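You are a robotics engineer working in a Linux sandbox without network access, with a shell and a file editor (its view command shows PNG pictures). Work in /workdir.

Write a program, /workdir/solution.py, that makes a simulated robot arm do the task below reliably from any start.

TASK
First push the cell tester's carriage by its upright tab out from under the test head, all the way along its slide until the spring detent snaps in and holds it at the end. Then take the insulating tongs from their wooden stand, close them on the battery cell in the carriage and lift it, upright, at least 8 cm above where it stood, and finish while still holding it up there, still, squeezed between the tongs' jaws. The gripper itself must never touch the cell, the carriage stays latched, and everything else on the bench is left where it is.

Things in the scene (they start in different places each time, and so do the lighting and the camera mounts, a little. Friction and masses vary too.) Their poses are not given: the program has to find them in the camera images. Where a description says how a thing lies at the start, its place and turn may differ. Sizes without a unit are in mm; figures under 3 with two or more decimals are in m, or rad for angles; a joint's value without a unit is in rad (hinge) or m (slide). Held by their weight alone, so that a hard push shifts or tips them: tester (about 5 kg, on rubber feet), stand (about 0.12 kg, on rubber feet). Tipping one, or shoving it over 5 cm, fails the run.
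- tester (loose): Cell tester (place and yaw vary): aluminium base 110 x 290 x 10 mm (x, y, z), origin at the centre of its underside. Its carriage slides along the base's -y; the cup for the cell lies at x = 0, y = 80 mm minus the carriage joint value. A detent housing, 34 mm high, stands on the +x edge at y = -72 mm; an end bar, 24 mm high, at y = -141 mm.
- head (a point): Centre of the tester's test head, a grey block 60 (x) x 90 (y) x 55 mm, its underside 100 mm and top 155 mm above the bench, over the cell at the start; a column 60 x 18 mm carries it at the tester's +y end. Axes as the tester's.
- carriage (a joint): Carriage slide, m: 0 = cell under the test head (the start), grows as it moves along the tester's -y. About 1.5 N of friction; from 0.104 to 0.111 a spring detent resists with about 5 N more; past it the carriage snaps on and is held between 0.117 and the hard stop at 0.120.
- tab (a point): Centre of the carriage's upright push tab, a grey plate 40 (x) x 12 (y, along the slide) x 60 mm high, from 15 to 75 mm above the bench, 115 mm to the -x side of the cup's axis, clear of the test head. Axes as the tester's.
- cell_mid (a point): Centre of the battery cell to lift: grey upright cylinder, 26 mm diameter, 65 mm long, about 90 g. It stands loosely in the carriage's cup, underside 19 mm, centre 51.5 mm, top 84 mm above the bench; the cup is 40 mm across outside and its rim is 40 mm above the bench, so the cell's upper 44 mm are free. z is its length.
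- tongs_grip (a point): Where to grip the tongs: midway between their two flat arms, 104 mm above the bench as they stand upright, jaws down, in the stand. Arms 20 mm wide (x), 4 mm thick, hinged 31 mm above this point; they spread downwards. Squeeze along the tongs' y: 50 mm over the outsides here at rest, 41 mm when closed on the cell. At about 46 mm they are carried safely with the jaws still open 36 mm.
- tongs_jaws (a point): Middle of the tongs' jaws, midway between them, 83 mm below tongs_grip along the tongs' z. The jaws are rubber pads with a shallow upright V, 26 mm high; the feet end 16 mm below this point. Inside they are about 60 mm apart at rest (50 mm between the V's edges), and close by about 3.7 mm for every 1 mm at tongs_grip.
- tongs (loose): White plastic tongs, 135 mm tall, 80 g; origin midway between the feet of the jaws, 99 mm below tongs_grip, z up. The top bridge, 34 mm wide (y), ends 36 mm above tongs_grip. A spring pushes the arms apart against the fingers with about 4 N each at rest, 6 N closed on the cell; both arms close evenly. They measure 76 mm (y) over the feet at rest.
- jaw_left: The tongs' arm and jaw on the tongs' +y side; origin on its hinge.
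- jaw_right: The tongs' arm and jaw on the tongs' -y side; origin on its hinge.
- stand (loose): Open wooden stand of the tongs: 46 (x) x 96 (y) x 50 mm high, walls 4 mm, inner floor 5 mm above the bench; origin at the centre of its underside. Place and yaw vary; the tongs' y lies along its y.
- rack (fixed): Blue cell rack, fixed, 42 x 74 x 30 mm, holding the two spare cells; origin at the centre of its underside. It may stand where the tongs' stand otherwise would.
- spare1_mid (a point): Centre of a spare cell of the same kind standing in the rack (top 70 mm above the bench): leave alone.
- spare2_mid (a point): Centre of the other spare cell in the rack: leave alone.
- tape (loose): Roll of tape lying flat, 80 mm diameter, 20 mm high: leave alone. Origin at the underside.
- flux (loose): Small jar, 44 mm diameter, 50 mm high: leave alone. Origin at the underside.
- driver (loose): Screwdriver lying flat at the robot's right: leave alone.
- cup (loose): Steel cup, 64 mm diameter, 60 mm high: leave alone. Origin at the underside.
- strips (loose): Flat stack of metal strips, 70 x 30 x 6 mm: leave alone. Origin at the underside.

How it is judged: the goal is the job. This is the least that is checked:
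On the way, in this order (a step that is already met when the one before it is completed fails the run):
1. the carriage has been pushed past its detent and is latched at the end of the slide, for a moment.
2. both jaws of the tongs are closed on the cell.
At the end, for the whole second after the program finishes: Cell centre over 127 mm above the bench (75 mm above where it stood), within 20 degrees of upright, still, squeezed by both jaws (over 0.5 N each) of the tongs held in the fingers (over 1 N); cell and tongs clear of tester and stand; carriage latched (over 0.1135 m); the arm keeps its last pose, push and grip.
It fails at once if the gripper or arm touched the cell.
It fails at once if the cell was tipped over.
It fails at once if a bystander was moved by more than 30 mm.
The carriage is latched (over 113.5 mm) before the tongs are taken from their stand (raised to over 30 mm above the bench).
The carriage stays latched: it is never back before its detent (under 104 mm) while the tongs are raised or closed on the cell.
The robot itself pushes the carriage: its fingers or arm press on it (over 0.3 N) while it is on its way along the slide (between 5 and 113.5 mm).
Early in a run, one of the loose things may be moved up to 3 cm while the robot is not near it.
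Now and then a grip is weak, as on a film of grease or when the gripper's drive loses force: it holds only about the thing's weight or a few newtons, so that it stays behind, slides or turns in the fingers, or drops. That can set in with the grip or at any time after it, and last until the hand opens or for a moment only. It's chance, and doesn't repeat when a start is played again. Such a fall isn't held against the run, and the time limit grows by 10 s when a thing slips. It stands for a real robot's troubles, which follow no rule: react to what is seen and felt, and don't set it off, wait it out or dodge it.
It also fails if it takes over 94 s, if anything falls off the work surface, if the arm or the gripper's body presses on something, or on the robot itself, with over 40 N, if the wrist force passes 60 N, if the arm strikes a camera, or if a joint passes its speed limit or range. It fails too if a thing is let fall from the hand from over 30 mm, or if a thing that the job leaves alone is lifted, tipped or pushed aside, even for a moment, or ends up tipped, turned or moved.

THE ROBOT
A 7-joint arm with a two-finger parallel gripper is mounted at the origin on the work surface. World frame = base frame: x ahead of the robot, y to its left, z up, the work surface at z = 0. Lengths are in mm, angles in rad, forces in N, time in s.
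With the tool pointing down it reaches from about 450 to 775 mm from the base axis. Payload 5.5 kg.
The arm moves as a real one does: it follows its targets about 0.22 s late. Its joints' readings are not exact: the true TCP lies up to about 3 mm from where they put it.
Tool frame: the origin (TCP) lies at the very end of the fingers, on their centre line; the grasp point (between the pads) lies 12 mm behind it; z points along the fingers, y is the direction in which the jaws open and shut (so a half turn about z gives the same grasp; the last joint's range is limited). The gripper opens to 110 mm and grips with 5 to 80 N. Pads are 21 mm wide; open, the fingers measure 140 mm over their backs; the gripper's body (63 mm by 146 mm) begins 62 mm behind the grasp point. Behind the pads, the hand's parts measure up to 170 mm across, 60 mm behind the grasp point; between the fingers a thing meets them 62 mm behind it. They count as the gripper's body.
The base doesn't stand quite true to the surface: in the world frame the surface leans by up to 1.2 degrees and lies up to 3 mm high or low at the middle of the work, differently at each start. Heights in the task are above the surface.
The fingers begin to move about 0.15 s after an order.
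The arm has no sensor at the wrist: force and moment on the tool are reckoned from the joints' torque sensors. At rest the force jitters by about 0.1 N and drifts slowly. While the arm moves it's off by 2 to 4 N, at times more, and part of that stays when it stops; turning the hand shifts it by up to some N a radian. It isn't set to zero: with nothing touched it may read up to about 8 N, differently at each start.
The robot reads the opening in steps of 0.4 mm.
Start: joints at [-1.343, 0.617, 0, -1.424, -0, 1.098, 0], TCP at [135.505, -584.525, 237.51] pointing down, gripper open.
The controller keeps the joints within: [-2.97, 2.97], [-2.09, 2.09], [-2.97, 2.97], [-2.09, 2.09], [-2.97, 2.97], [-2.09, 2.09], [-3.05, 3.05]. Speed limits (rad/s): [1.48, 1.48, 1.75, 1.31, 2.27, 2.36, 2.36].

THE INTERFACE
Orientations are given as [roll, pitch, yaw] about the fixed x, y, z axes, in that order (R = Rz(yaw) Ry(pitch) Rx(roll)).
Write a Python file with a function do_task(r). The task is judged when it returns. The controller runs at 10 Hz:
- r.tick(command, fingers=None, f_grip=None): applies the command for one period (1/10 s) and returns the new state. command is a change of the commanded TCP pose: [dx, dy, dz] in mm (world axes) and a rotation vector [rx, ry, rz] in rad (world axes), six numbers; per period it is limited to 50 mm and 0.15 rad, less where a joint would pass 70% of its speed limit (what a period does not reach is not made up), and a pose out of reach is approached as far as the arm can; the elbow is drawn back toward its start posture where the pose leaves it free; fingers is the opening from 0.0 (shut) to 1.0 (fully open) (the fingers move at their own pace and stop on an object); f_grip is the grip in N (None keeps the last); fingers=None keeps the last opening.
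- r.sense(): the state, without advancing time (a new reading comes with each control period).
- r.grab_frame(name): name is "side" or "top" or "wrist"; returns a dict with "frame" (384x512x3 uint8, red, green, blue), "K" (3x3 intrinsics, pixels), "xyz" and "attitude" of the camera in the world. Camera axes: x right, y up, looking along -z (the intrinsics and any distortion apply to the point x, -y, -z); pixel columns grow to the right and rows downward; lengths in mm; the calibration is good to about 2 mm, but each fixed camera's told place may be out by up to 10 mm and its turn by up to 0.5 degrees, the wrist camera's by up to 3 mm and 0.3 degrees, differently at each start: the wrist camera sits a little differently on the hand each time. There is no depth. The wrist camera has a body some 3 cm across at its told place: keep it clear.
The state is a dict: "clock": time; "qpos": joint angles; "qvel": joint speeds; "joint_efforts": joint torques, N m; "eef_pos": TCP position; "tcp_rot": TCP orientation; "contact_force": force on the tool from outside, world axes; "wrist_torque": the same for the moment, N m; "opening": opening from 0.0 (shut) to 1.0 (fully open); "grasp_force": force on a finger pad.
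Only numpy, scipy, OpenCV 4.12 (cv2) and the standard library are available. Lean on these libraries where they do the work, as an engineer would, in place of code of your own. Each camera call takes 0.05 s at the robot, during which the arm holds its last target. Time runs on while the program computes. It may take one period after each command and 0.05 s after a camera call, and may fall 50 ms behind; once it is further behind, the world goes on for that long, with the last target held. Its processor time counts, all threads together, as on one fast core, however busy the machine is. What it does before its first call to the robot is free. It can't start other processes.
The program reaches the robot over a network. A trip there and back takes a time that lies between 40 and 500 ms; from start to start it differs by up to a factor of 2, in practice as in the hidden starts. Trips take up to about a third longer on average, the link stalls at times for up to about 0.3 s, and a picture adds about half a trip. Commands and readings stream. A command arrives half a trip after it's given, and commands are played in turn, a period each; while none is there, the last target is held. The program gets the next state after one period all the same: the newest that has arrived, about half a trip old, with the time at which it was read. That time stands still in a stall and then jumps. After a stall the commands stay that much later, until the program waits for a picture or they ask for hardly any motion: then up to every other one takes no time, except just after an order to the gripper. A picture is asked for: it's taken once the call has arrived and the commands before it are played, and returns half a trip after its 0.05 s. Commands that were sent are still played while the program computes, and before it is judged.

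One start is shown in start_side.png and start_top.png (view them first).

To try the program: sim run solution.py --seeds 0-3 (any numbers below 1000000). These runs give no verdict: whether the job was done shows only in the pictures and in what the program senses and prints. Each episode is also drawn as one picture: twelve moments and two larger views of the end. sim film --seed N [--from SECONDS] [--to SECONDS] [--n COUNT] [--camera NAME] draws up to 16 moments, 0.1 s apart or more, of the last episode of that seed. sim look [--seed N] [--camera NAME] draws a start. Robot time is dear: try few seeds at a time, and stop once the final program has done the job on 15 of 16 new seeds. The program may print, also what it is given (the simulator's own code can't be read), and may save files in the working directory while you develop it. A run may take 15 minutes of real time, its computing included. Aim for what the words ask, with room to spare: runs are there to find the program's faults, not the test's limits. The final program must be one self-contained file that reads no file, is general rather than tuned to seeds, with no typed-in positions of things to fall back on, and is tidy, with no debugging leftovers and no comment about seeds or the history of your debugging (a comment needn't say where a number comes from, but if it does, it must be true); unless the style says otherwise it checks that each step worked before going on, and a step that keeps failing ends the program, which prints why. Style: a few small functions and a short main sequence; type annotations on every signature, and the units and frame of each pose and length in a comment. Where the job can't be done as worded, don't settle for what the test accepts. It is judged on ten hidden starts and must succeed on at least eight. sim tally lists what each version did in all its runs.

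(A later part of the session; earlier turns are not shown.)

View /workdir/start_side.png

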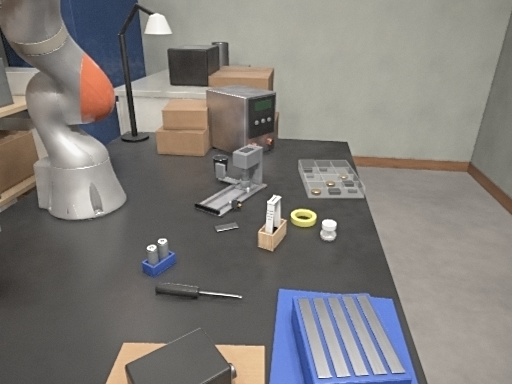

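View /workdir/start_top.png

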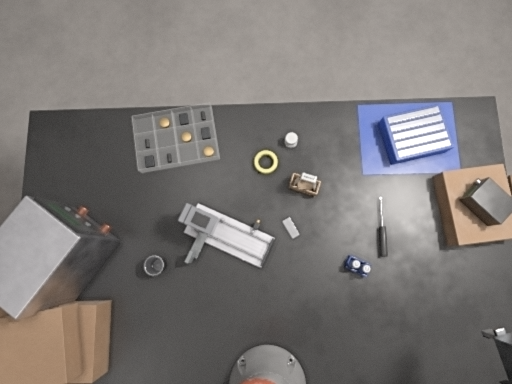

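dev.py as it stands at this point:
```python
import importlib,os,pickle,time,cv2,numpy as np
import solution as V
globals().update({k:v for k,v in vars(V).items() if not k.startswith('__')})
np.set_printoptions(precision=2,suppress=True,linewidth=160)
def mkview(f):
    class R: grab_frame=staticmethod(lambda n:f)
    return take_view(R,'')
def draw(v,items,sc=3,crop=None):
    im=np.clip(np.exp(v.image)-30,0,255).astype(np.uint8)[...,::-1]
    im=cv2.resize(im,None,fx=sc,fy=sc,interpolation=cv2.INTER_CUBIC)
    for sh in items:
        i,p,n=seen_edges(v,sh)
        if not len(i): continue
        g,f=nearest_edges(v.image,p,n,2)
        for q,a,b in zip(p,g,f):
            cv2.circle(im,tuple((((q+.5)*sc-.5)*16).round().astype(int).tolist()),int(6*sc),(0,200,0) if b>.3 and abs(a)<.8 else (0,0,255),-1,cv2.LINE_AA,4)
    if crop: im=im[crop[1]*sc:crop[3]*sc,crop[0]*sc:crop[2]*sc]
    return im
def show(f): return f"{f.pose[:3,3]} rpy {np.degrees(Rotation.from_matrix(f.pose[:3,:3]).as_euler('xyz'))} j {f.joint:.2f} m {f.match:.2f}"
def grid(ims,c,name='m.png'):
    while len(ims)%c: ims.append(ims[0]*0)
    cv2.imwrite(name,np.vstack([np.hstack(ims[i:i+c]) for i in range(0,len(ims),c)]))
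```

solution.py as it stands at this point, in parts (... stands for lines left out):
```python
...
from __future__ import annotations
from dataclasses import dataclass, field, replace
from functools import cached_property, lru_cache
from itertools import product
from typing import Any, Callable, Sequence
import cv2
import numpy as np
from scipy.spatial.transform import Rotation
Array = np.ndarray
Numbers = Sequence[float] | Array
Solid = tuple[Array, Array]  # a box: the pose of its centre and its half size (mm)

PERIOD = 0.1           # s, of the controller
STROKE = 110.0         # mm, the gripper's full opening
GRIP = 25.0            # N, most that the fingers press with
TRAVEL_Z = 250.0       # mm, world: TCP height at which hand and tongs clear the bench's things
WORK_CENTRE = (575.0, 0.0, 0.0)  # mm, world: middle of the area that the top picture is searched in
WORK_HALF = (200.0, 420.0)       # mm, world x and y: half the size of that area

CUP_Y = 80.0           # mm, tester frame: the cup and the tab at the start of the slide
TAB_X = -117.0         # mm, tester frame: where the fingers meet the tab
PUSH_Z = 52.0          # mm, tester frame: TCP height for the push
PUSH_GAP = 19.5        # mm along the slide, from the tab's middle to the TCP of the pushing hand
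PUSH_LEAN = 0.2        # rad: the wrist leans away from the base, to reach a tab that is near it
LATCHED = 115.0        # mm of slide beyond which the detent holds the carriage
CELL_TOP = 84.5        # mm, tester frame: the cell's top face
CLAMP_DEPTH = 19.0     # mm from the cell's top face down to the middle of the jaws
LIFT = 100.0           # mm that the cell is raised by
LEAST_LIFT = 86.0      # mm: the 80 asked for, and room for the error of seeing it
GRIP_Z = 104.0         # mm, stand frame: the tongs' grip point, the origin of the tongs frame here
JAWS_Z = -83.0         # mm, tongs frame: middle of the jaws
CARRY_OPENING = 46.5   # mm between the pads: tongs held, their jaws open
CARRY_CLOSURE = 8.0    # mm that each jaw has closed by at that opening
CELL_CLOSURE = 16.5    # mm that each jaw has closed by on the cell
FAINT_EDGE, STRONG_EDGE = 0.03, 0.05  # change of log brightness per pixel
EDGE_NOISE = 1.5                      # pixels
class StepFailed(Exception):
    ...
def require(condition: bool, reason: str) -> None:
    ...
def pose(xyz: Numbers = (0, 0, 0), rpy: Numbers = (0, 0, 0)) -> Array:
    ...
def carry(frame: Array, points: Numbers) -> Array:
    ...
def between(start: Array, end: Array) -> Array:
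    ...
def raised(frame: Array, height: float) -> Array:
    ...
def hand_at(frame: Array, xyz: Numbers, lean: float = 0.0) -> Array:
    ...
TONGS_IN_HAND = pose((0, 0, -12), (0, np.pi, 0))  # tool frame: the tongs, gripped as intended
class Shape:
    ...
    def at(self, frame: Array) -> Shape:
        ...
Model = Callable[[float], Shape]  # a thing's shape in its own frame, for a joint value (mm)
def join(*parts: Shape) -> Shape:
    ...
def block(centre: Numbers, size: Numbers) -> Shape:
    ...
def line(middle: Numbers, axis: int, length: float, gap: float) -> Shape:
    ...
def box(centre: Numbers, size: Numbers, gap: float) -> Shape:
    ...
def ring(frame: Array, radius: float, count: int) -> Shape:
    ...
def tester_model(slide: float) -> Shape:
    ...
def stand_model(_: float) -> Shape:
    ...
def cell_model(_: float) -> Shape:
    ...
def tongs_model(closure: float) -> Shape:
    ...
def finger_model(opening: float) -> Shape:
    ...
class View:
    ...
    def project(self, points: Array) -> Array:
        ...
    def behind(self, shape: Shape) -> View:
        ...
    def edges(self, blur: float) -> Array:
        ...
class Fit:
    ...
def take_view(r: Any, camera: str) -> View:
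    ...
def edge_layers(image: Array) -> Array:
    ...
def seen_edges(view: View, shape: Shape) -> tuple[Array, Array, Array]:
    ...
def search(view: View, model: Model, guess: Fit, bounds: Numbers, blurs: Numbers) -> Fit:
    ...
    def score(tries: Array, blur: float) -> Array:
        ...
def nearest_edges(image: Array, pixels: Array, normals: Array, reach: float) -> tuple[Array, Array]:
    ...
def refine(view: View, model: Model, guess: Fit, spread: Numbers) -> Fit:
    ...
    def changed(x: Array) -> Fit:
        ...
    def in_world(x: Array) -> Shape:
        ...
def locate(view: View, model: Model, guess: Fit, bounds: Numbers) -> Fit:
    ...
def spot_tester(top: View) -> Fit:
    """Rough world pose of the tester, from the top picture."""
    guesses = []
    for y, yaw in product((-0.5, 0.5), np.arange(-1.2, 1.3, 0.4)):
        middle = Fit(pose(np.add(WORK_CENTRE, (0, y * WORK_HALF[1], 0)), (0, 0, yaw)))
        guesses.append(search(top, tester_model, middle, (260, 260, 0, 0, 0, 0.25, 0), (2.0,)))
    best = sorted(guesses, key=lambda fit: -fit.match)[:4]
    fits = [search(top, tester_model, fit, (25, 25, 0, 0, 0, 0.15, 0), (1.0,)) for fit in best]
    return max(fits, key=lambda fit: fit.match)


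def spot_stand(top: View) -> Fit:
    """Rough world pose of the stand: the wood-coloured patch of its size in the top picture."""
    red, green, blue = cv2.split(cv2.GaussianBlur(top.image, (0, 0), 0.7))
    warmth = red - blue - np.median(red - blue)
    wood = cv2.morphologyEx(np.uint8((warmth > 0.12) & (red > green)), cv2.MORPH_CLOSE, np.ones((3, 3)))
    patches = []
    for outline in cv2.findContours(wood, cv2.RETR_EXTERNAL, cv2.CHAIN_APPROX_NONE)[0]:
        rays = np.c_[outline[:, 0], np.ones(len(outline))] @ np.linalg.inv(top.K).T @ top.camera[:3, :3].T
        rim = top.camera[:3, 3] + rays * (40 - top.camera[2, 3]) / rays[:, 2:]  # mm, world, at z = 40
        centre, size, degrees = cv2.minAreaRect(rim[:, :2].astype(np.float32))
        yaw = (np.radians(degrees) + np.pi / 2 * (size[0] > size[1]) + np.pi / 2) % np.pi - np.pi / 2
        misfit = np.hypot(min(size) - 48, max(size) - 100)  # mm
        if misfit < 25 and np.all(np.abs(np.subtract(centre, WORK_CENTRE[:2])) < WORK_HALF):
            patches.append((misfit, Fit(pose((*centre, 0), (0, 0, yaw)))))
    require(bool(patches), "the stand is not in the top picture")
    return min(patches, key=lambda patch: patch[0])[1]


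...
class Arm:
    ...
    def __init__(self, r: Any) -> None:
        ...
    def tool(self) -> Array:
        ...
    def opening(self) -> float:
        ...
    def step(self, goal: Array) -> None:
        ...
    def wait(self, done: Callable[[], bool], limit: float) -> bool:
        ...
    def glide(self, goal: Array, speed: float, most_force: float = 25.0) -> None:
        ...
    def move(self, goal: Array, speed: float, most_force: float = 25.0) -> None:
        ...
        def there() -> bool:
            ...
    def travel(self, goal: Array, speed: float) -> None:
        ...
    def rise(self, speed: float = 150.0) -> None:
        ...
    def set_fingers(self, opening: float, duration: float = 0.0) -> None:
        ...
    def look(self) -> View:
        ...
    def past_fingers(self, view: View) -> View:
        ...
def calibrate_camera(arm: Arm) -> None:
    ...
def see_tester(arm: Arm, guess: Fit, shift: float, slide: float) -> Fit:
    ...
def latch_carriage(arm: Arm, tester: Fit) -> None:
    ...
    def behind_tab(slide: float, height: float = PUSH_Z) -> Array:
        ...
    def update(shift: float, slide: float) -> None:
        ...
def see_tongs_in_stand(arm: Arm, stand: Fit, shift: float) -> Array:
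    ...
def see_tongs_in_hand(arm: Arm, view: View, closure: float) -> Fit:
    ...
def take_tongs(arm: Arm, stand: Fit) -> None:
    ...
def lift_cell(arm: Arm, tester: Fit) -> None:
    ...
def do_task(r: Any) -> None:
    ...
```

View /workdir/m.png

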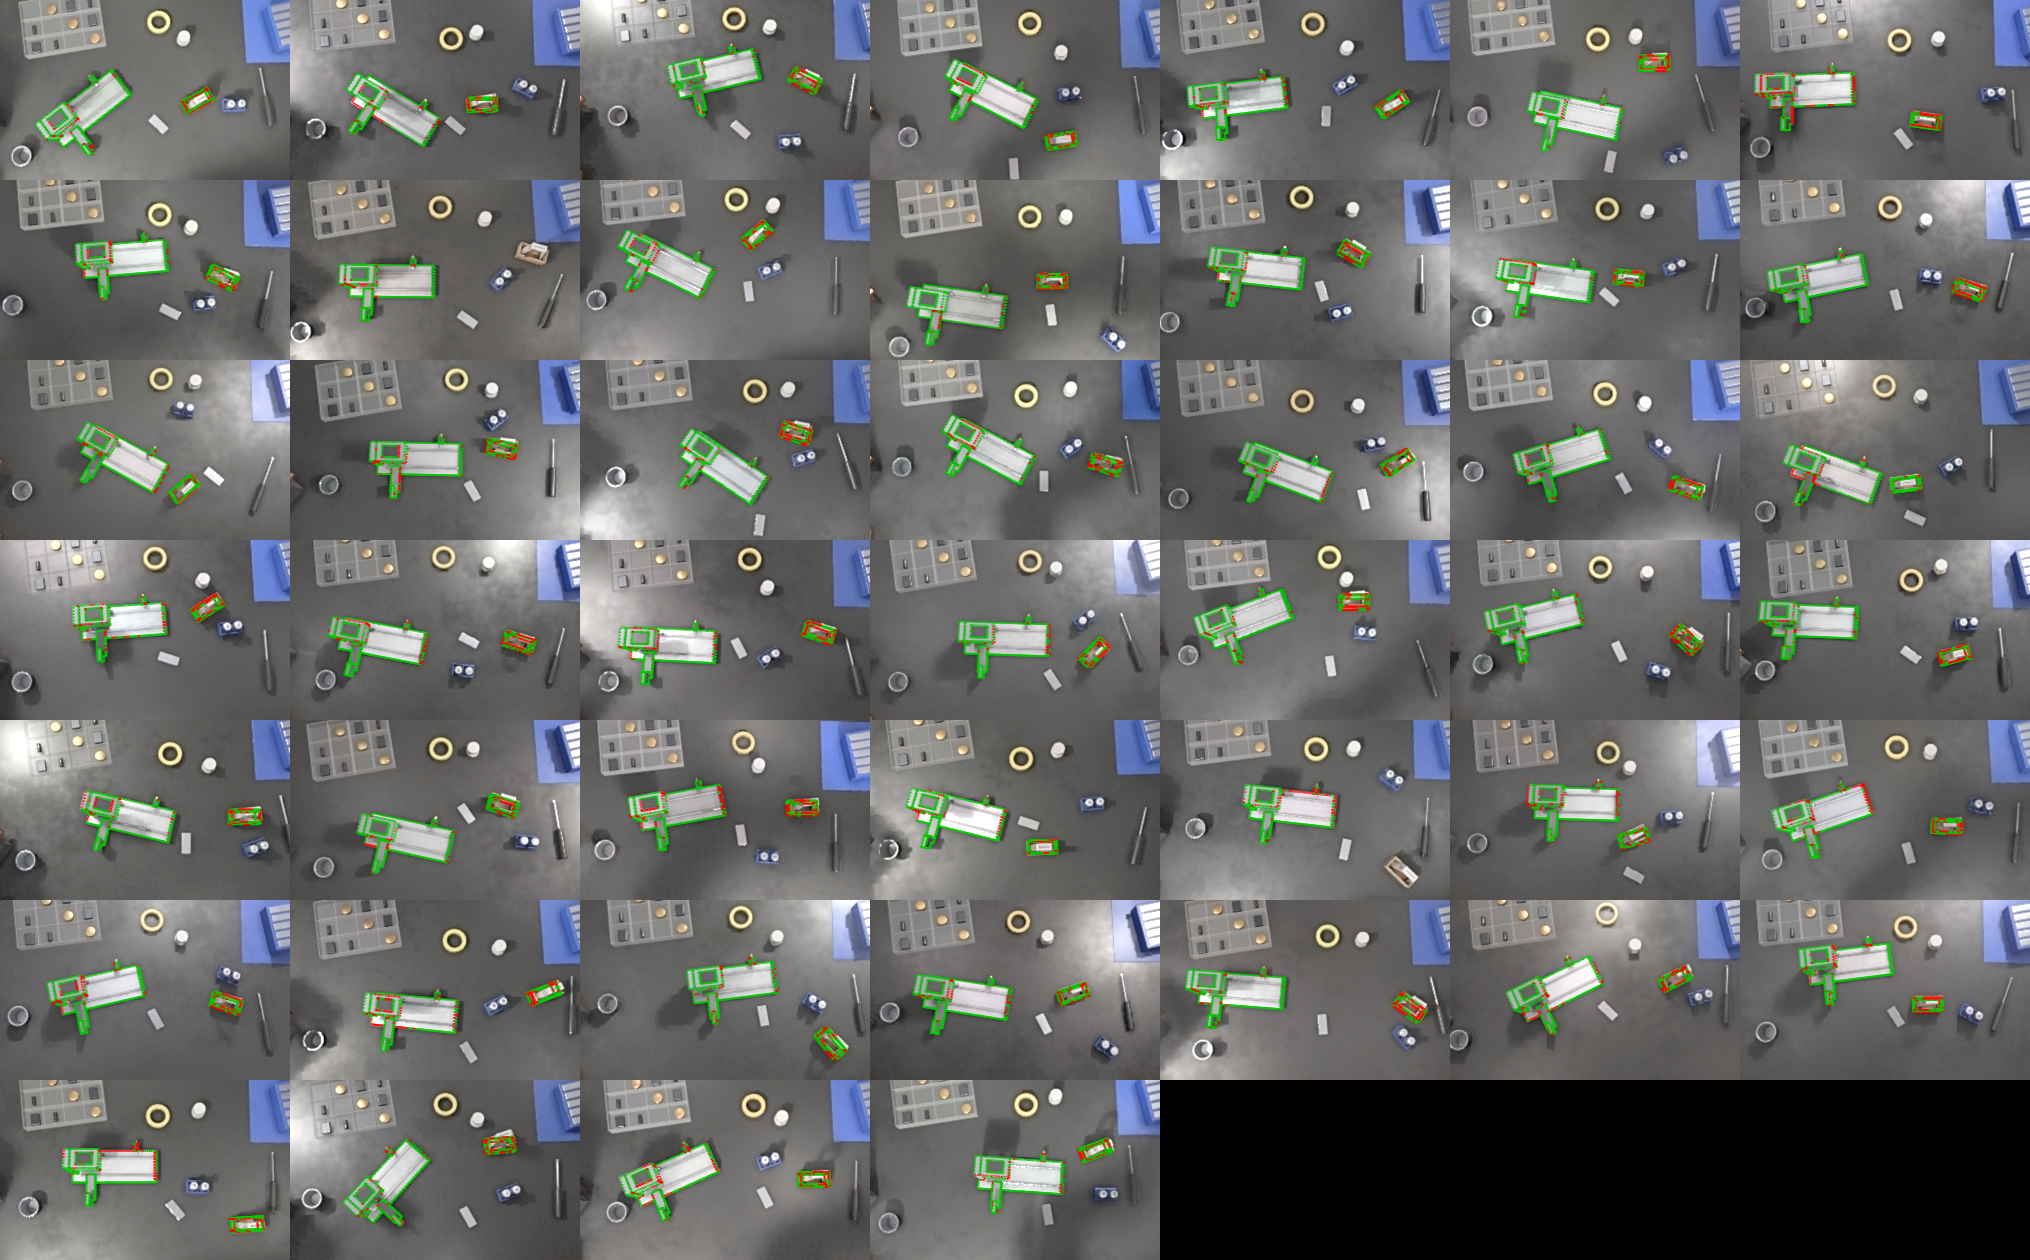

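```bash
cd /workdir; cat > t3.py <<'E'
from dev import *
f=dict(pickle.load(open('data/ex0_0.pkl','rb'))[0][1]); ims=[]
for i in [*range(1,7),*range(8,48)]:
    f['frame']=cv2.imread(f'pics/look_{i}.png')[...,::-1].copy(); top=mkview(f)
    red, green, blue = cv2.split(cv2.GaussianBlur(top.image, (0, 0), 0.7))
    warmth = red - blue - np.median(red - blue)
    wood = cv2.morphologyEx(np.uint8((warmth > 0.12) & (red > green)), cv2.MORPH_CLOSE, np.ones((3, 3)))
    im=f['frame'].copy(); im[wood>0]=(255,0,0)
    ims.append(im[110:290,200:400,::-1]); L=[]
    for outline in cv2.findContours(wood, cv2.RETR_EXTERNAL, cv2.CHAIN_APPROX_NONE)[0]:
        rays = np.c_[outline[:, 0], np.ones(len(outline))] @ np.linalg.inv(top.K).T @ top.camera[:3, :3].T
        rim = top.camera[:3, 3] + rays * (40 - top.camera[2, 3]) / rays[:, 2:]
        c, size, degrees = cv2.minAreaRect(rim[:, :2].astype(np.float32))
        m=np.hypot(min(size) - 48, max(size) - 100)
        if m<45: L.append((round(m),np.round(c),np.round(sorted(size))))
    print(i,'%.2f'%np.median(red-blue),*[f'{a} {b} {c};' for a,b,c in sorted(L,key=lambda x:x[0])[:3]])
grid(ims,10)
E
python3 t3.py
```

View /workdir/m.png

```text
1 0.03 17 [ 529. -151.] [ 59. 112.];
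2 0.02 19 [ 516. -133.] [ 61. 114.];
3 0.02 21 [ 596. -249.] [ 65. 111.]; 43 [818. -12.] [91. 98.];
4 0.03 11 [ 396. -125.] [ 57. 107.]; 43 [803. -29.] [91. 98.];
5 0.01 20 [ 514. -268.] [ 59. 117.];
6 0.02 16 [ 659. -182.] [ 63. 107.]; 37 [ 2. 66.] [ 23. 128.];
8 0.02 17 [ 461. -110.] [ 61. 111.]; 43 [738. -29.] [91. 93.];
9 0.02 20 [ 537. -237.] [ 63. 113.]; 42 [760. -28.] [90. 97.];
10 0.04 25 [ 614. -305.] [ 68. 115.]; 43 [787.   3.] [91. 94.];
11 0.02 21 [689. -88.] [ 59. 117.]; 29 [  13. -752.] [31. 77.]; 43 [814. -19.] [91. 98.];
12 0.03 12 [ 528. -100.] [ 57. 108.]; 43 [754. -28.] [90. 93.]; 44 [498. 514.] [46. 56.];
13 0.02 14 [ 623. -141.] [ 61. 105.];
14 0.01 11 [540. -89.] [ 56. 107.];
15 0.02 14 [ 496. -257.] [ 59. 109.]; 44 [786.   5.] [91. 96.];
16 0.03 5 [ 435. -103.] [44. 96.]; 41 [817. -35.] [87. 91.];
17 0.02 9 [ 569. -201.] [ 54. 107.]; 44 [813. -54.] [91. 91.];
18 0.02 17 [ 622. -219.] [ 62. 110.];
19 0.02 11 [ 513. -279.] [ 57. 107.]; 42 [756. -18.] [90. 97.];
20 0.02 7 [ 520. -287.] [ 49. 106.];
21 0.02 3 [ 435. -277.] [ 50. 102.]; 39 [583. 643.] [45. 61.];
22 0.03 4 [452. -44.] [ 52. 102.]; 32 [-1. 38.] [ 17. 109.]; 43 [789.  23.] [90. 91.];
23 0.02 22 [ 642. -190.] [ 63. 116.]; 43 [818. -16.] [91. 98.];
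24 0.02 15 [ 521. -257.] [ 59. 110.]; 40 [821.  -7.] [87. 91.];
25 0.03 23 [ 554. -294.] [ 64. 117.];
26 0.01 8 [ 486. -240.] [ 53. 106.]; 40 [808. -31.] [87. 94.];
27 0.02 18 [ 663. -146.] [ 63. 110.]; 43 [822. -65.] [ 91. 102.];
28 0.02 15 [ 530. -282.] [ 61. 108.]; 40 [785.   4.] [87. 90.];
29 0.02 15 [ 478. -207.] [ 59. 109.]; 43 [739. -69.] [90. 93.];
30 0.02 25 [ 539. -313.] [ 61. 121.];
31 0.03 12 [ 579. -205.] [ 58. 108.];
32 0.03 16 [ 571. -237.] [ 61. 108.]; 44 [802. -42.] [91. 93.];
33 0.03 8 [442. -64.] [ 56. 100.];
34 0.02 18 [ 357. -286.] [ 61. 113.];
35 0.03 5 [ 470. -103.] [49. 95.]; 43 [767. -25.] [90. 90.];
36 0.02 5 [ 509. -181.] [ 50. 105.]; 33 [ 0. 34.] [ 20. 119.];
37 0.02 17 [ 519. -248.] [ 62. 109.]; 38 [809.  -1.] [84. 87.];
38 0.02 17 [ 549. -344.] [ 60. 112.];
39 0.02 19 [ 384. -322.] [ 63. 111.]; 43 [823. -33.] [91. 95.];
40 0.03 4 [ 552. -171.] [ 49. 104.]; 44 [807.   9.] [91. 91.];
41 0.03 16 [ 501. -327.] [ 60. 110.];
42 0.04 7 [ 601. -249.] [ 53. 105.]; 34 [828. -18.] [73. 78.];
43 0.02 7 [ 516. -118.] [ 54. 104.]; 43 [785. -49.] [90. 94.];
44 0.02 19 [ 381. -310.] [ 59. 116.];
45 0.02 22 [ 651. -199.] [ 63. 115.];
46 0.03 18 [ 531. -275.] [ 57. 115.];
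47 0.02 18 [ 631. -251.] [ 63. 111.];
```

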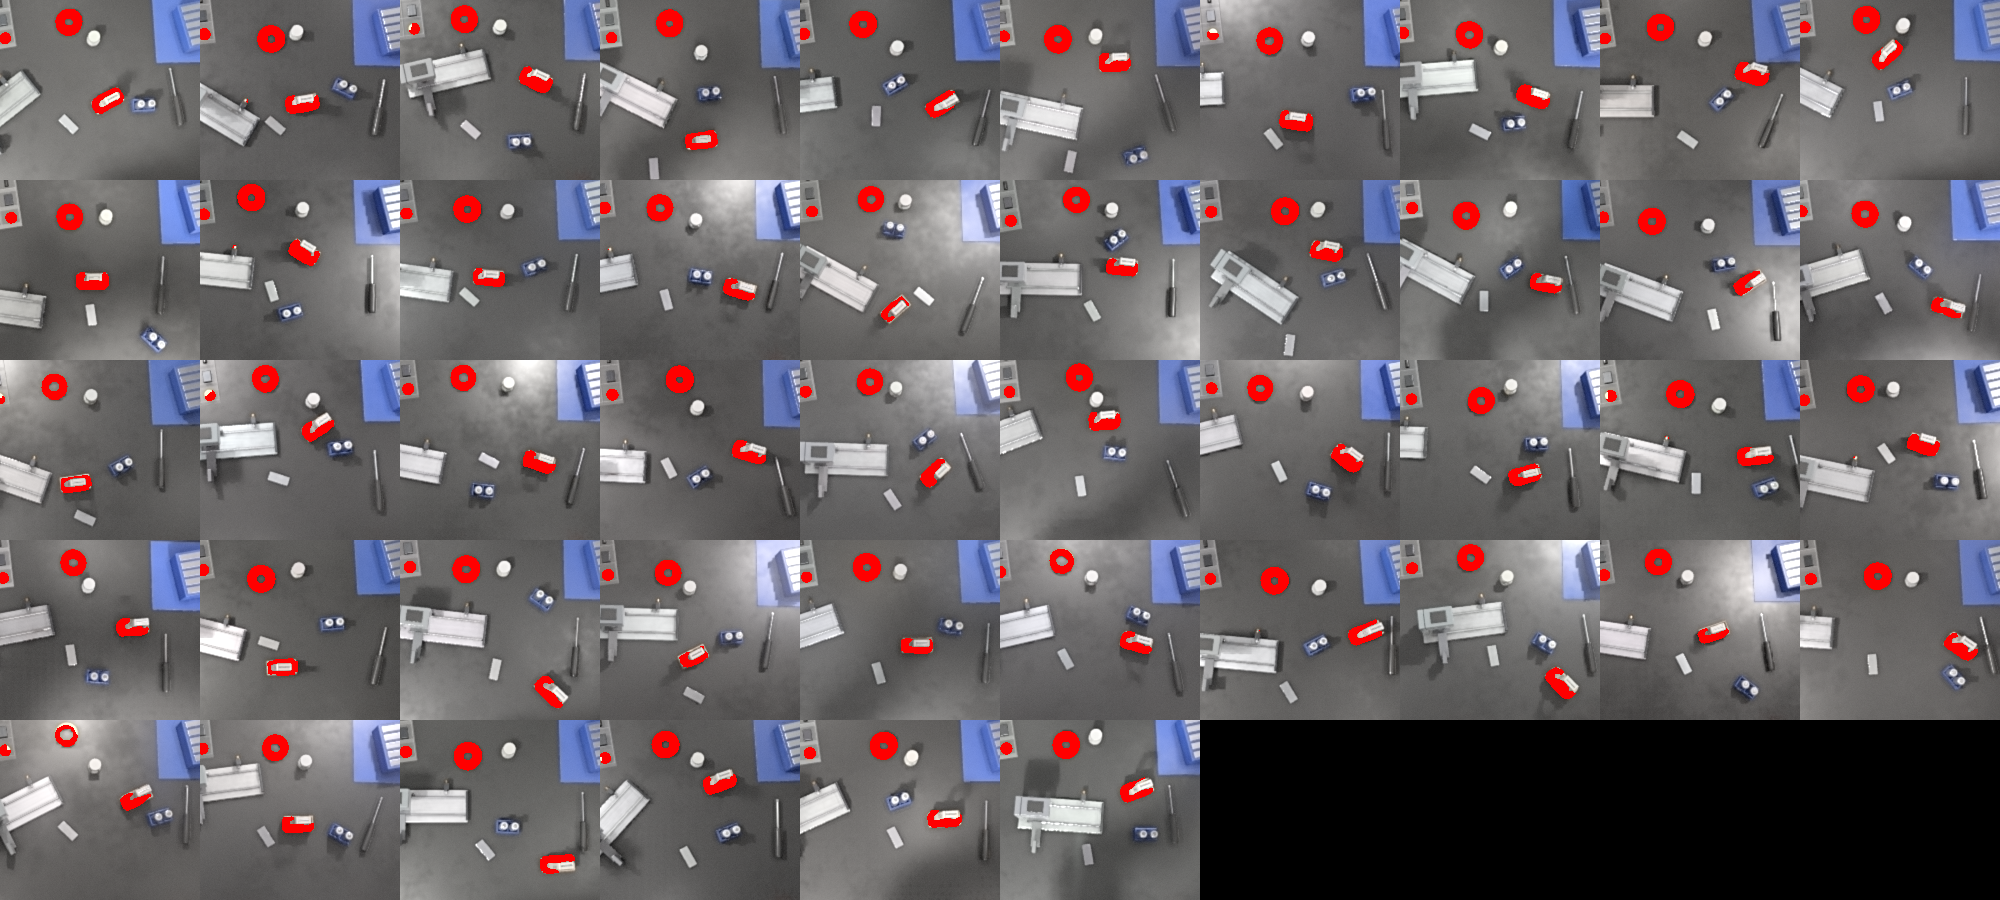

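```bash
cd /workdir; python3 - <<'E'
s=open('solution.py').read()
s=s.replace("""min(size) - 48, max(size) - 100)  # mm
        if misfit < 25 and np.all(np.abs(np.subtract(centre, WORK_CENTRE[:2])) < WORK_HALF):""","""min(size) - 56, max(size) - 108)  # mm; its sides and the blur enlarge it
        if misfit < 30 and np.all(np.abs(np.subtract(centre, WORK_CENTRE[:2])) < WORK_HALF):""")
s=s.replace("WORK_CENTRE = (575.0","WORK_CENTRE = (540.0").replace("WORK_HALF = (200.0, 420.0)","WORK_HALF = (260.0, 460.0)")
s=s.replace("(260, 260, 0, 0, 0, 0.25, 0)","(250, 250, 0, 0, 0, 0.25, 0)")
open('solution.py','w').write(s)
E
cat > hook.txt <<'E'


# ---- dev logging
import os as _os, pickle as _pk, time as _tm, sys as _sys
_do, _loc = do_task, locate
class _R:
    def __init__(s, r): s.r=r; s.log=[]; s.f=None; s.frame=None; s.st=None
    def sense(s): s.st=s.r.sense(); return s.st
    def tick(s,c,fi=None,g=None):
        s.st=s.r.tick(c,fi,g); _pk.dump(('tick',np.array(c),fi,s.st),s.f); s.f.flush(); return s.st
    def grab_frame(s,n):
        s.frame=s.r.grab_frame(n); _pk.dump(('frame',n,s.frame,s.sense()),s.f); s.f.flush(); return s.frame
def locate(view,model,guess,bounds):
    t=_tm.process_time(); f=_loc(view,model,guess,bounds); t=_tm.process_time()-t
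    d=np.linalg.inv(guess.pose)@f.pose
    print('%5.1f %-7s d'%(_r.st['clock'],model.__name__[:-6]),np.round(d[:3,3],1),np.round(np.degrees(Rotation.from_matrix(d[:3,:3]).as_euler('xyz')),1),'j %.1f m %.2f'%(f.joint,f.match),'@',np.round(f.pose[:3,3],1),'o %.1f F %.1f cpu %.2f'%(_r.st['opening']*110,_r.st['grasp_force'],t))
    _pk.dump(('fit',model.__name__,view.camera,view.solids,(guess.pose,guess.joint),bounds,(f.pose,f.joint,f.match)),_r.f)
    return f
def do_task(r):
    global _r
    _r=_R(r); name='data/run_%d_%d.pkl'%(_tm.time()*10,_os.getpid()); _r.f=open(name,'wb'); print(name)
    _do(_r); print('end',_r.st['clock'],'o %.1f F %.1f'%(_r.st['opening']*110,_r.st['grasp_force'])); _r.f.close()
E
cat > go.sh <<'E'
cat solution.py hook.txt > logged.py; sim run logged.py --seeds $1
E
cat > ov.py <<'E'
from dev import *
import sys
def load(n):
    L=[];f=open(n,'rb')
    try:
        while 1: L.append(pickle.load(f))
    except Exception: pass
    return L
def fits(n):
    fr=None
    for e in load(n):
        if e[0]=='frame': fr=e
        if e[0]=='fit':
            v=mkview(fr[2]); v.camera=e[2]; v.solids=e[3]; yield v,getattr(V,e[1]),Fit(*e[4]),e[5],Fit(*e[6]),fr[3]
if __name__=='__main__':
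    ims=[];fr=None
    for e in load(sys.argv[1]):
        if e[0]=='frame' and e[1]=='wrist': fr=e; ims.append(cv2.resize(e[2]['frame'][...,::-1],None,fx=1,fy=1))
        if e[0]=='fit':
            v=mkview(fr[2]); v.camera=e[2]; v.solids=e[3]; F=Fit(*e[6]); i,p,n=seen_edges(v,getattr(V,e[1])(F.joint).at(F.pose))
            if len(i):
                g,f=nearest_edges(v.image,p,n,2)
                for q,a,b in zip(p.round().astype(int),g,f): ims[-1][q[1],q[0]]=(0,255,0) if b>.3 and abs(a)<.8 else (0,0,255)
    grid(ims,4)
E
sh go.sh 2-3
```

```text
seed 2: ran (44.39 s, 1.33 s of it while the program computed)
  peaks (forces smoothed over 0.04 s; joint_speed as a share of its limit): {'wrist_N': 19.29, 'joint_speed': 0.34}
  printed:
    data/run_17992157851_6800.pkl
      1.1 finger  d [ 2.   0.2 -0.6] [-0.  0.  0.] j 109.8 m 0.81 @ [ 135.2 -582.5  238.1] o 109.8 F 0.0 cpu 0.12
      6.5 tester  d [-10.6  -7.9  -1.5] [0.6 0.7 0.1] j -0.4 m 0.90 @ [496.4 137.8  -1.5] o 109.8 F 0.0 cpu 0.18
      8.8 tester  d [ 0.4 -0.1  1. ] [ 0.4 -0.1 -0.1] j -0.1 m 0.89 @ [496.7 137.6  -0.5] o 0.4 F 0.0 cpu 0.17
     20.3 tester  d [-0.7 -6.6 -0.9] [-0.4  0.1  2.3] j 104.8 m 0.86 @ [492.8 132.2  -1.5] o 80.0 F 0.0 cpu 0.19
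     22.3 tester  d [1.  0.2 1. ] [-0.1 -0.2  0.2] j 105.4 m 0.89 @ [493.7 131.9  -0.6] o 0.4 F 0.0 cpu 0.16
     31.6 tester  d [-1.4 -8.2 -1. ] [0.1 0.2 2.4] j 105.1 m 0.88 @ [488.7 125.3  -1.7] o 80.0 F 0.0 cpu 0.15
     33.6 tester  d [1.2 0.3 1.9] [ 0.1 -0.3  0.2] j 105.3 m 0.81 @ [4.90e+02 1.25e+02 2.00e-01] o 0.4 F 0.0 cpu 0.16
     42.9 tester  d [-1.8 -9.6 -1.9] [-0.1  0.2  2.7] j 105.0 m 0.86 @ [484.3 117.1  -1.8] o 80.0 F 0.0 cpu 0.15
    Stopped: the carriage stays at 105 mm, short of the latch.
    end 42.9 o 80.0 F 0.0
seed 3: ran (42.34 s, 1.24 s of it while the program computed)
  peaks (forces smoothed over 0.04 s; joint_speed as a share of its limit): {'wrist_N': 22.37, 'joint_speed': 0.31}
  printed:
    data/run_17992157852_6801.pkl
      1.0 finger  d [-0.4  0.5 -2.2] [ 0.  0. -0.] j 109.8 m 0.84 @ [ 136.1 -584.8  239.7] o 109.8 F 0.0 cpu 0.14
      6.0 tester  d [-0.1  8.8 -3.2] [ 0.3 -1.  -0.6] j 0.0 m 0.84 @ [610.2  66.8  -3.2] o 109.8 F 0.0 cpu 0.22
      8.1 tester  d [-0.5 -1.3 -1. ] [ 0.3  1.  -0. ] j -0.5 m 0.94 @ [610.1  65.4  -4.2] o 0.4 F 0.0 cpu 0.14
     19.3 tester  d [ 0.6 -4.8  1.3] [-0.2 -1.   1.9] j 105.4 m 0.86 @ [611.8  60.9  -3. ] o 80.0 F 0.0 cpu 0.12
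     21.2 tester  d [-0.3 -0.7  0.1] [0.1 0.2 0.2] j 105.2 m 0.81 @ [611.7  60.1  -3. ] o 0.4 F 0.0 cpu 0.13
     30.0 tester  d [-0.4 -6.4 -0.4] [-0.2 -0.2  2.3] j 105.1 m 0.82 @ [613.2  53.9  -3.4] o 80.0 F 0.0 cpu 0.12
     31.8 tester  d [-0.2 -0.8  0.3] [ 0.2  0.3 -0. ] j 105.0 m 0.83 @ [613.3  53.   -3. ] o 0.4 F 0.0 cpu 0.11
     40.9 tester  d [-0.4 -7.6 -0.2] [-0.2 -0.3  2.7] j 105.1 m 0.82 @ [615.3  45.7  -3.3] o 80.0 F 0.0 cpu 0.11
    Stopped: the carriage stays at 105 mm, short of the latch.
    end 40.8833 o 80.0 F 0.0
seed 2 drawn, picture: /workdir/pics/film_5_2.png
seed 3 drawn, picture: /workdir/pics/film_5_3.png
2 run
```

```bash
cd /workdir; cat > fr.py <<'E'
from ov import *
for n in sys.argv[1:]:
    T=None;k=0;print(n)
    for e in load(n):
        if e[0]=='fit' and e[1]=='tester_model': T=e[6][0];k+=1
        if e[0]=='tick' and T is not None and k==2:
            s=e[3];p=carry(np.linalg.inv(T),s['eef_pos']);q=80+19.5-p[1]
            if p[2]<85 and (q>85 or q<0 and p[2]<56): print('%.1f q %.1f'%(s['clock'],q),p,T[:3,:3].T@s['contact_force'],T[:3,:3].T@s['wrist_torque'],'%.1f %.1f'%(s['opening']*110,s['grasp_force']))
E
python3 fr.py data/run_*6800.pkl data/run_*6801.pkl; python3 ov.py data/run_*6800.pkl
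```

View /workdir/m.png

```text
data/run_17992157851_6800.pkl
11.1 q -10.0 [-117.03  109.54   55.3 ] [ 0.84 -0.13 -4.09] [-0.29 -0.22 -0.06] 0.4 0.0
11.2 q -10.0 [-117.03  109.53   53.44] [ 0.67 -0.35 -3.48] [-0.27 -0.24 -0.05] 0.4 0.0
11.3 q -10.0 [-117.02  109.54   52.56] [ 0.58 -0.4  -3.08] [-0.24 -0.23 -0.05] 0.4 0.0
11.4 q -10.1 [-117.01  109.55   52.2 ] [ 0.31 -0.35 -3.03] [-0.24 -0.25 -0.04] 0.4 0.0
11.5 q -10.1 [-117.01  109.56   52.08] [ 0.49 -0.55 -3.08] [-0.24 -0.23 -0.04] 0.4 0.0
11.6 q -10.1 [-117.01  109.55   52.03] [ 0.36 -0.51 -3.15] [-0.24 -0.23 -0.04] 0.4 0.0
11.7 q -10.1 [-117.    109.56   52.01] [ 0.6  -0.65 -3.12] [-0.24 -0.24 -0.04] 0.4 0.0
11.8 q -10.0 [-117.    109.54   52.01] [ 0.62 -0.44 -2.99] [-0.24 -0.23 -0.05] 0.4 0.0
11.9 q -9.7 [-117.    109.23   52.  ] [ 0.56 -0.37 -2.88] [-0.22 -0.24 -0.05] 0.4 0.0
12.0 q -8.2 [-117.03  107.71   51.98] [ 1.28  0.02 -3.16] [-0.24 -0.2  -0.11] 0.4 0.0
12.1 q -6.2 [-117.05  105.74   52.  ] [ 0.7   0.32 -4.02] [-0.3  -0.22 -0.07] 0.4 0.0
12.2 q -1.5 [-116.99  101.01   52.  ] [ 0.78  2.67 -4.4 ] [ 0.01 -0.19 -0.12] 0.4 0.9
13.8 q 88.4 [-116.77   11.09   52.05] [ 2.85  2.09 -4.27] [-0.19 -0.4  -0.12] 0.4 0.8
13.9 q 92.7 [-116.78    6.8    52.04] [ 2.85  1.93 -4.39] [-0.2  -0.41 -0.1 ] 0.4 0.8
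14.0 q 94.9 [-116.81    4.56   52.04] [ 1.99  1.55 -5.03] [-0.22 -0.44 -0.05] 0.4 0.8
14.1 q 96.8 [-116.77    2.72   52.06] [ 1.92  2.17 -4.85] [-0.21 -0.45 -0.03] 0.4 0.8
14.2 q 98.1 [-116.83    1.42   52.04] [ 2.46  2.79 -4.6 ] [-0.19 -0.46 -0.07] 0.4 0.8
14.3 q 99.2 [-116.83    0.34   52.04] [ 2.18  3.08 -4.51] [-0.17 -0.48 -0.04] 0.4 0.8
14.4 q 100.8 [-116.83   -1.29   52.04] [ 2.1   2.69 -4.32] [-0.14 -0.5  -0.04] 0.4 0.8
14.5 q 102.4 [-116.83   -2.89   52.04] [ 2.15  3.37 -4.29] [ 0.01 -0.46 -0.08] 0.4 1.3
14.6 q 103.6 [-116.81   -4.09   52.1 ] [-1.06 15.37 -6.08] [ 2.09  0.02 -0.49] 0.4 7.0
14.7 q 105.0 [-116.69   -5.52   52.17] [ 0.76 18.78 -9.24] [ 2.76 -0.26 -0.59] 0.4 8.8
14.8 q 106.9 [-116.58   -7.38   52.17] [ 1.18 18.36 -9.56] [ 2.83 -0.47 -0.51] 0.4 8.9
14.9 q 108.6 [-116.52   -9.1    52.17] [ 1.58 18.6  -9.46] [ 2.87 -0.6  -0.49] 0.4 8.9
15.0 q 110.5 [-116.48  -10.98   52.17] [ 1.59 18.8  -9.45] [ 2.9  -0.69 -0.44] 0.4 9.0
15.1 q 112.5 [-116.45  -13.04   52.18] [ 1.04 18.76 -9.25] [ 2.9  -0.77 -0.37] 0.4 9.0
15.2 q 113.8 [-116.4   -14.33   52.19] [ 1.52 18.91 -8.55] [ 2.99 -0.82 -0.39] 0.4 9.1
15.3 q 114.9 [-116.4   -15.37   52.19] [ 1.59 19.32 -8.63] [ 2.97 -0.8  -0.39] 0.4 9.2
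15.4 q 115.3 [-116.39  -15.83   52.19] [ 2.05 19.56 -8.33] [ 3.   -0.81 -0.41] 0.4 9.2
15.5 q 115.5 [-116.4   -16.01   52.19] [ 1.81 19.78 -8.06] [ 3.03 -0.82 -0.4 ] 0.4 9.2
15.6 q 115.6 [-116.4   -16.09   52.19] [ 1.64 19.84 -8.01] [ 3.04 -0.81 -0.39] 0.4 9.2
15.7 q 115.6 [-116.41  -16.13   52.2 ] [ 1.57 19.75 -7.78] [ 3.04 -0.77 -0.41] 0.4 9.3
15.8 q 115.6 [-116.42  -16.14   52.2 ] [ 1.48 19.91 -7.8 ] [ 3.05 -0.76 -0.4 ] 0.4 9.3
15.9 q 115.6 [-116.42  -16.14   52.2 ] [ 1.45 19.82 -7.78] [ 3.05 -0.76 -0.4 ] 0.4 9.3
16.0 q 115.6 [-116.42  -16.14   52.2 ] [ 1.38 19.86 -7.76] [ 3.05 -0.77 -0.4 ] 0.4 9.3
16.1 q 115.6 [-116.42  -16.14   52.2 ] [ 1.48 19.93 -7.84] [ 3.06 -0.76 -0.4 ] 0.4 9.3
16.2 q 115.6 [-116.42  -16.14   52.2 ] [ 1.47 19.94 -7.74] [ 3.06 -0.77 -0.4 ] 0.4 9.3
16.3 q 115.6 [-116.42  -16.14   52.2 ] [ 1.38 19.98 -7.77] [ 3.06 -0.77 -0.4 ] 0.4 9.3
16.4 q 115.6 [-116.41  -16.14   52.2 ] [ 1.57 19.87 -7.82] [ 3.04 -0.78 -0.4 ] 0.4 9.3
16.5 q 115.6 [-116.41  -16.14   52.2 ] [ 1.51 19.92 -7.85] [ 3.05 -0.79 -0.4 ] 0.4 9.3
16.6 q 115.6 [-116.41  -16.14   52.2 ] [ 1.41 19.92 -7.73] [ 3.04 -0.78 -0.41] 0.4 9.3
16.7 q 115.6 [-116.41  -16.14   52.2 ] [ 1.53 19.77 -7.84] [ 3.03 -0.79 -0.41] 0.4 9.2
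16.8 q 115.6 [-116.46  -16.08   52.19] [ 1.6  18.63 -7.65] [ 2.83 -0.77 -0.37] 0.4 8.7
16.8 q 115.6 [-116.46  -16.08   52.19] [ 1.6  18.63 -7.65] [ 2.83 -0.77 -0.37] 0.4 8.7
17.0 q 114.3 [-116.75  -14.83   52.07] [-0.14  0.93 -4.23] [-0.38 -0.27  0.03] 0.4 0.1
17.1 q 112.9 [-116.99  -13.41   52.  ] [-0.42  0.47 -4.4 ] [-0.36 -0.25  0.04] 0.4 0.0
17.2 q 111.6 [-117.    -12.11   52.  ] [-0.64  0.34 -4.49] [-0.37 -0.25  0.06] 0.4 0.0
17.3 q 110.3 [-117.01  -10.83   52.02] [-0.63  0.33 -4.65] [-0.36 -0.26  0.05] 0.4 0.0
17.4 q 109.6 [-117.03  -10.08   52.71] [-0.46  0.15 -5.54] [-0.4  -0.25  0.03] 0.4 0.0
17.5 q 109.3 [-117.04   -9.77   55.61] [-0.08  0.39 -6.14] [-0.44 -0.23  0.  ] 0.4 0.0
17.6 q 109.1 [-117.02   -9.63   61.35] [ 0.81 -0.05 -5.83] [-0.4  -0.2  -0.07] 0.4 0.0
17.7 q 109.0 [-116.95   -9.48   72.89] [-0.19  0.11 -5.27] [-0.4  -0.24  0.01] 0.4 0.0
17.8 q 108.9 [-116.9    -9.4    81.97] [-1.02 -0.21 -4.51] [-0.35 -0.28  0.08] 0.4 0.0
data/run_17992157852_6801.pkl
10.4 q -10.5 [-117.04  110.     54.27] [-1.35  0.16 -0.6 ] [-0.   -0.24 -0.  ] 0.4 0.0
10.5 q -10.5 [-117.04  109.99   52.98] [-1.59  0.2   0.24] [ 0.01 -0.18  0.  ] 0.4 0.0
10.6 q -10.5 [-117.02  109.99   52.35] [-1.53  0.42  0.06] [ 0.02 -0.21 -0.01] 0.4 0.0
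10.7 q -10.5 [-117.01  109.99   52.13] [-1.26  0.21 -0.05] [ 0.01 -0.22  0.  ] 0.4 0.0
10.8 q -10.5 [-117.01  109.99   52.05] [-1.18  0.28  0.11] [ 0.02 -0.21 -0.01] 0.4 0.0
10.9 q -10.4 [-117.01  109.93   52.02] [-1.4   0.46  0.12] [ 0.02 -0.21 -0.01] 0.4 0.0
11.0 q -9.8 [-117.    109.32   52.01] [-0.98  0.6   0.02] [ 0.02 -0.22 -0.01] 0.4 0.0
11.1 q -8.8 [-117.    108.34   52.  ] [-0.72  0.88 -0.23] [ 0.04 -0.25 -0.02] 0.4 0.0
11.2 q -4.5 [-116.99  103.98   52.  ] [-1.1   0.4   0.12] [ 0.01 -0.22  0.01] 0.4 0.0
11.3 q -0.3 [-116.98   99.83   52.  ] [-0.78  2.47 -0.98] [ 0.37 -0.29 -0.07] 0.4 1.0
12.9 q 86.3 [-116.85   13.21   52.04] [0.13 2.53 1.11] [ 0.31 -0.35 -0.08] 0.4 0.8
13.0 q 90.4 [-116.86    9.11   52.04] [0.33 2.27 0.44] [ 0.28 -0.42 -0.08] 0.4 0.8
13.1 q 94.6 [-116.87    4.92   52.04] [0.32 2.08 0.59] [ 0.28 -0.41 -0.07] 0.4 0.8
13.2 q 96.6 [-116.88    2.94   52.04] [0.62 2.3  0.97] [ 0.27 -0.43 -0.07] 0.4 0.8
13.3 q 97.8 [-116.88    1.7    52.04] [0.36 2.31 0.68] [ 0.28 -0.42 -0.07] 0.4 0.8
13.4 q 98.8 [-116.88    0.71   52.04] [0.71 2.41 0.45] [ 0.3  -0.46 -0.08] 0.4 0.8
13.5 q 100.2 [-116.87   -0.68   52.04] [0.87 2.68 1.16] [ 0.32 -0.43 -0.08] 0.4 0.8
13.6 q 101.8 [-116.88   -2.34   52.04] [1.04 2.59 0.1 ] [ 0.3  -0.48 -0.09] 0.4 0.8
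13.7 q 103.8 [-116.88   -4.29   52.04] [1.2  5.23 1.04] [ 0.82 -0.45 -0.18] 0.4 2.3
13.8 q 105.0 [-116.92   -5.49   52.03] [ 0.5  18.34  3.35] [ 3.12 -0.29 -0.66] 0.4 8.7
13.9 q 106.4 [-116.89   -6.91   52.03] [ 1.06 22.17  4.29] [ 3.74 -0.35 -0.74] 0.4 10.4
14.0 q 108.1 [-116.83   -8.63   52.04] [ 1.83 22.29  4.36] [ 3.78 -0.46 -0.69] 0.4 10.5
14.1 q 110.0 [-116.78  -10.5    52.04] [ 1.71 22.98  4.06] [ 3.84 -0.51 -0.68] 0.4 10.6
14.2 q 111.7 [-116.76  -12.18   52.04] [ 2.09 22.94  4.64] [ 3.86 -0.55 -0.66] 0.4 10.6
14.3 q 113.4 [-116.74  -13.89   52.05] [ 2.   22.68  4.05] [ 3.85 -0.6  -0.64] 0.4 10.7
14.4 q 114.5 [-116.73  -15.     52.06] [ 2.34 22.    4.24] [ 3.82 -0.63 -0.6 ] 0.4 10.7
14.5 q 115.1 [-116.73  -15.6    52.05] [ 2.12 22.51  4.12] [ 3.84 -0.62 -0.64] 0.4 10.7
14.6 q 115.4 [-116.73  -15.86   52.05] [ 1.94 22.74  4.04] [ 3.85 -0.6  -0.63] 0.4 10.7
14.7 q 115.4 [-116.72  -15.92   52.06] [ 1.8  23.06  3.87] [ 3.89 -0.62 -0.64] 0.4 10.7
14.8 q 115.5 [-116.71  -15.99   52.06] [ 1.77 22.85  3.83] [ 3.87 -0.65 -0.63] 0.4 10.7
14.9 q 115.5 [-116.72  -16.01   52.06] [ 1.78 22.81  3.75] [ 3.87 -0.64 -0.63] 0.4 10.7
15.0 q 115.5 [-116.71  -16.02   52.05] [ 1.78 22.9   3.69] [ 3.88 -0.64 -0.63] 0.4 10.7
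15.1 q 115.5 [-116.71  -16.01   52.06] [ 1.75 22.88  3.85] [ 3.88 -0.64 -0.63] 0.4 10.7
15.2 q 115.5 [-116.71  -16.02   52.06] [ 1.83 22.99  3.87] [ 3.88 -0.64 -0.63] 0.4 10.7
15.3 q 115.5 [-116.72  -16.02   52.05] [ 1.86 23.01  3.76] [ 3.89 -0.65 -0.64] 0.4 10.7
15.4 q 115.5 [-116.71  -16.02   52.05] [ 1.89 22.96  3.83] [ 3.88 -0.64 -0.63] 0.4 10.7
15.5 q 115.5 [-116.71  -16.01   52.05] [ 1.88 22.93  3.74] [ 3.89 -0.65 -0.63] 0.4 10.7
15.6 q 115.5 [-116.71  -16.02   52.05] [ 1.93 22.93  3.82] [ 3.88 -0.65 -0.64] 0.4 10.7
15.7 q 115.5 [-116.71  -16.01   52.05] [ 1.89 22.86  3.77] [ 3.88 -0.65 -0.63] 0.4 10.7
15.8 q 115.5 [-116.71  -16.02   52.05] [ 1.89 22.9   3.77] [ 3.88 -0.65 -0.63] 0.4 10.7
15.9 q 115.5 [-116.71  -16.01   52.05] [ 1.93 22.91  3.77] [ 3.89 -0.66 -0.62] 0.4 10.7
16.0 q 115.4 [-116.71  -15.94   52.05] [ 1.79 20.03  3.3 ] [ 3.38 -0.66 -0.54] 0.4 9.4
16.1 q 115.0 [-116.69  -15.54   52.06] [ 1.8  12.3   2.44] [ 2.04 -0.68 -0.31] 0.4 5.7
16.2 q 114.2 [-116.73  -14.74   52.06] [-0.15  1.82  0.56] [ 0.21 -0.38 -0.04] 0.4 0.5
16.3 q 112.4 [-116.99  -12.92   52.  ] [-0.84  0.57  0.05] [ 0.02 -0.23 -0.02] 0.4 0.0
16.4 q 110.9 [-117.    -11.44   52.  ] [-1.16  0.18  0.37] [ 0.01 -0.21  0.01] 0.4 0.0
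16.5 q 109.8 [-117.02  -10.32   52.41] [-1.15  0.2   0.14] [ 0.01 -0.2   0.01] 0.4 0.0
16.6 q 109.3 [-117.07   -9.79   54.9 ] [-1.12  0.58 -0.99] [ 0.03 -0.25 -0.01] 0.4 0.0
16.7 q 109.1 [-117.05   -9.59   61.33] [-1.16 -0.4  -1.11] [-0.03 -0.25  0.04] 0.4 0.0
16.8 q 109.0 [-117.     -9.55   68.29] [-1.7  -0.19 -1.69] [-0.02 -0.24  0.03] 0.4 0.0
16.9 q 109.1 [-116.89   -9.55   81.96] [-1.21  1.38  0.05] [ 0.07 -0.21 -0.07] 0.4 0.0
```

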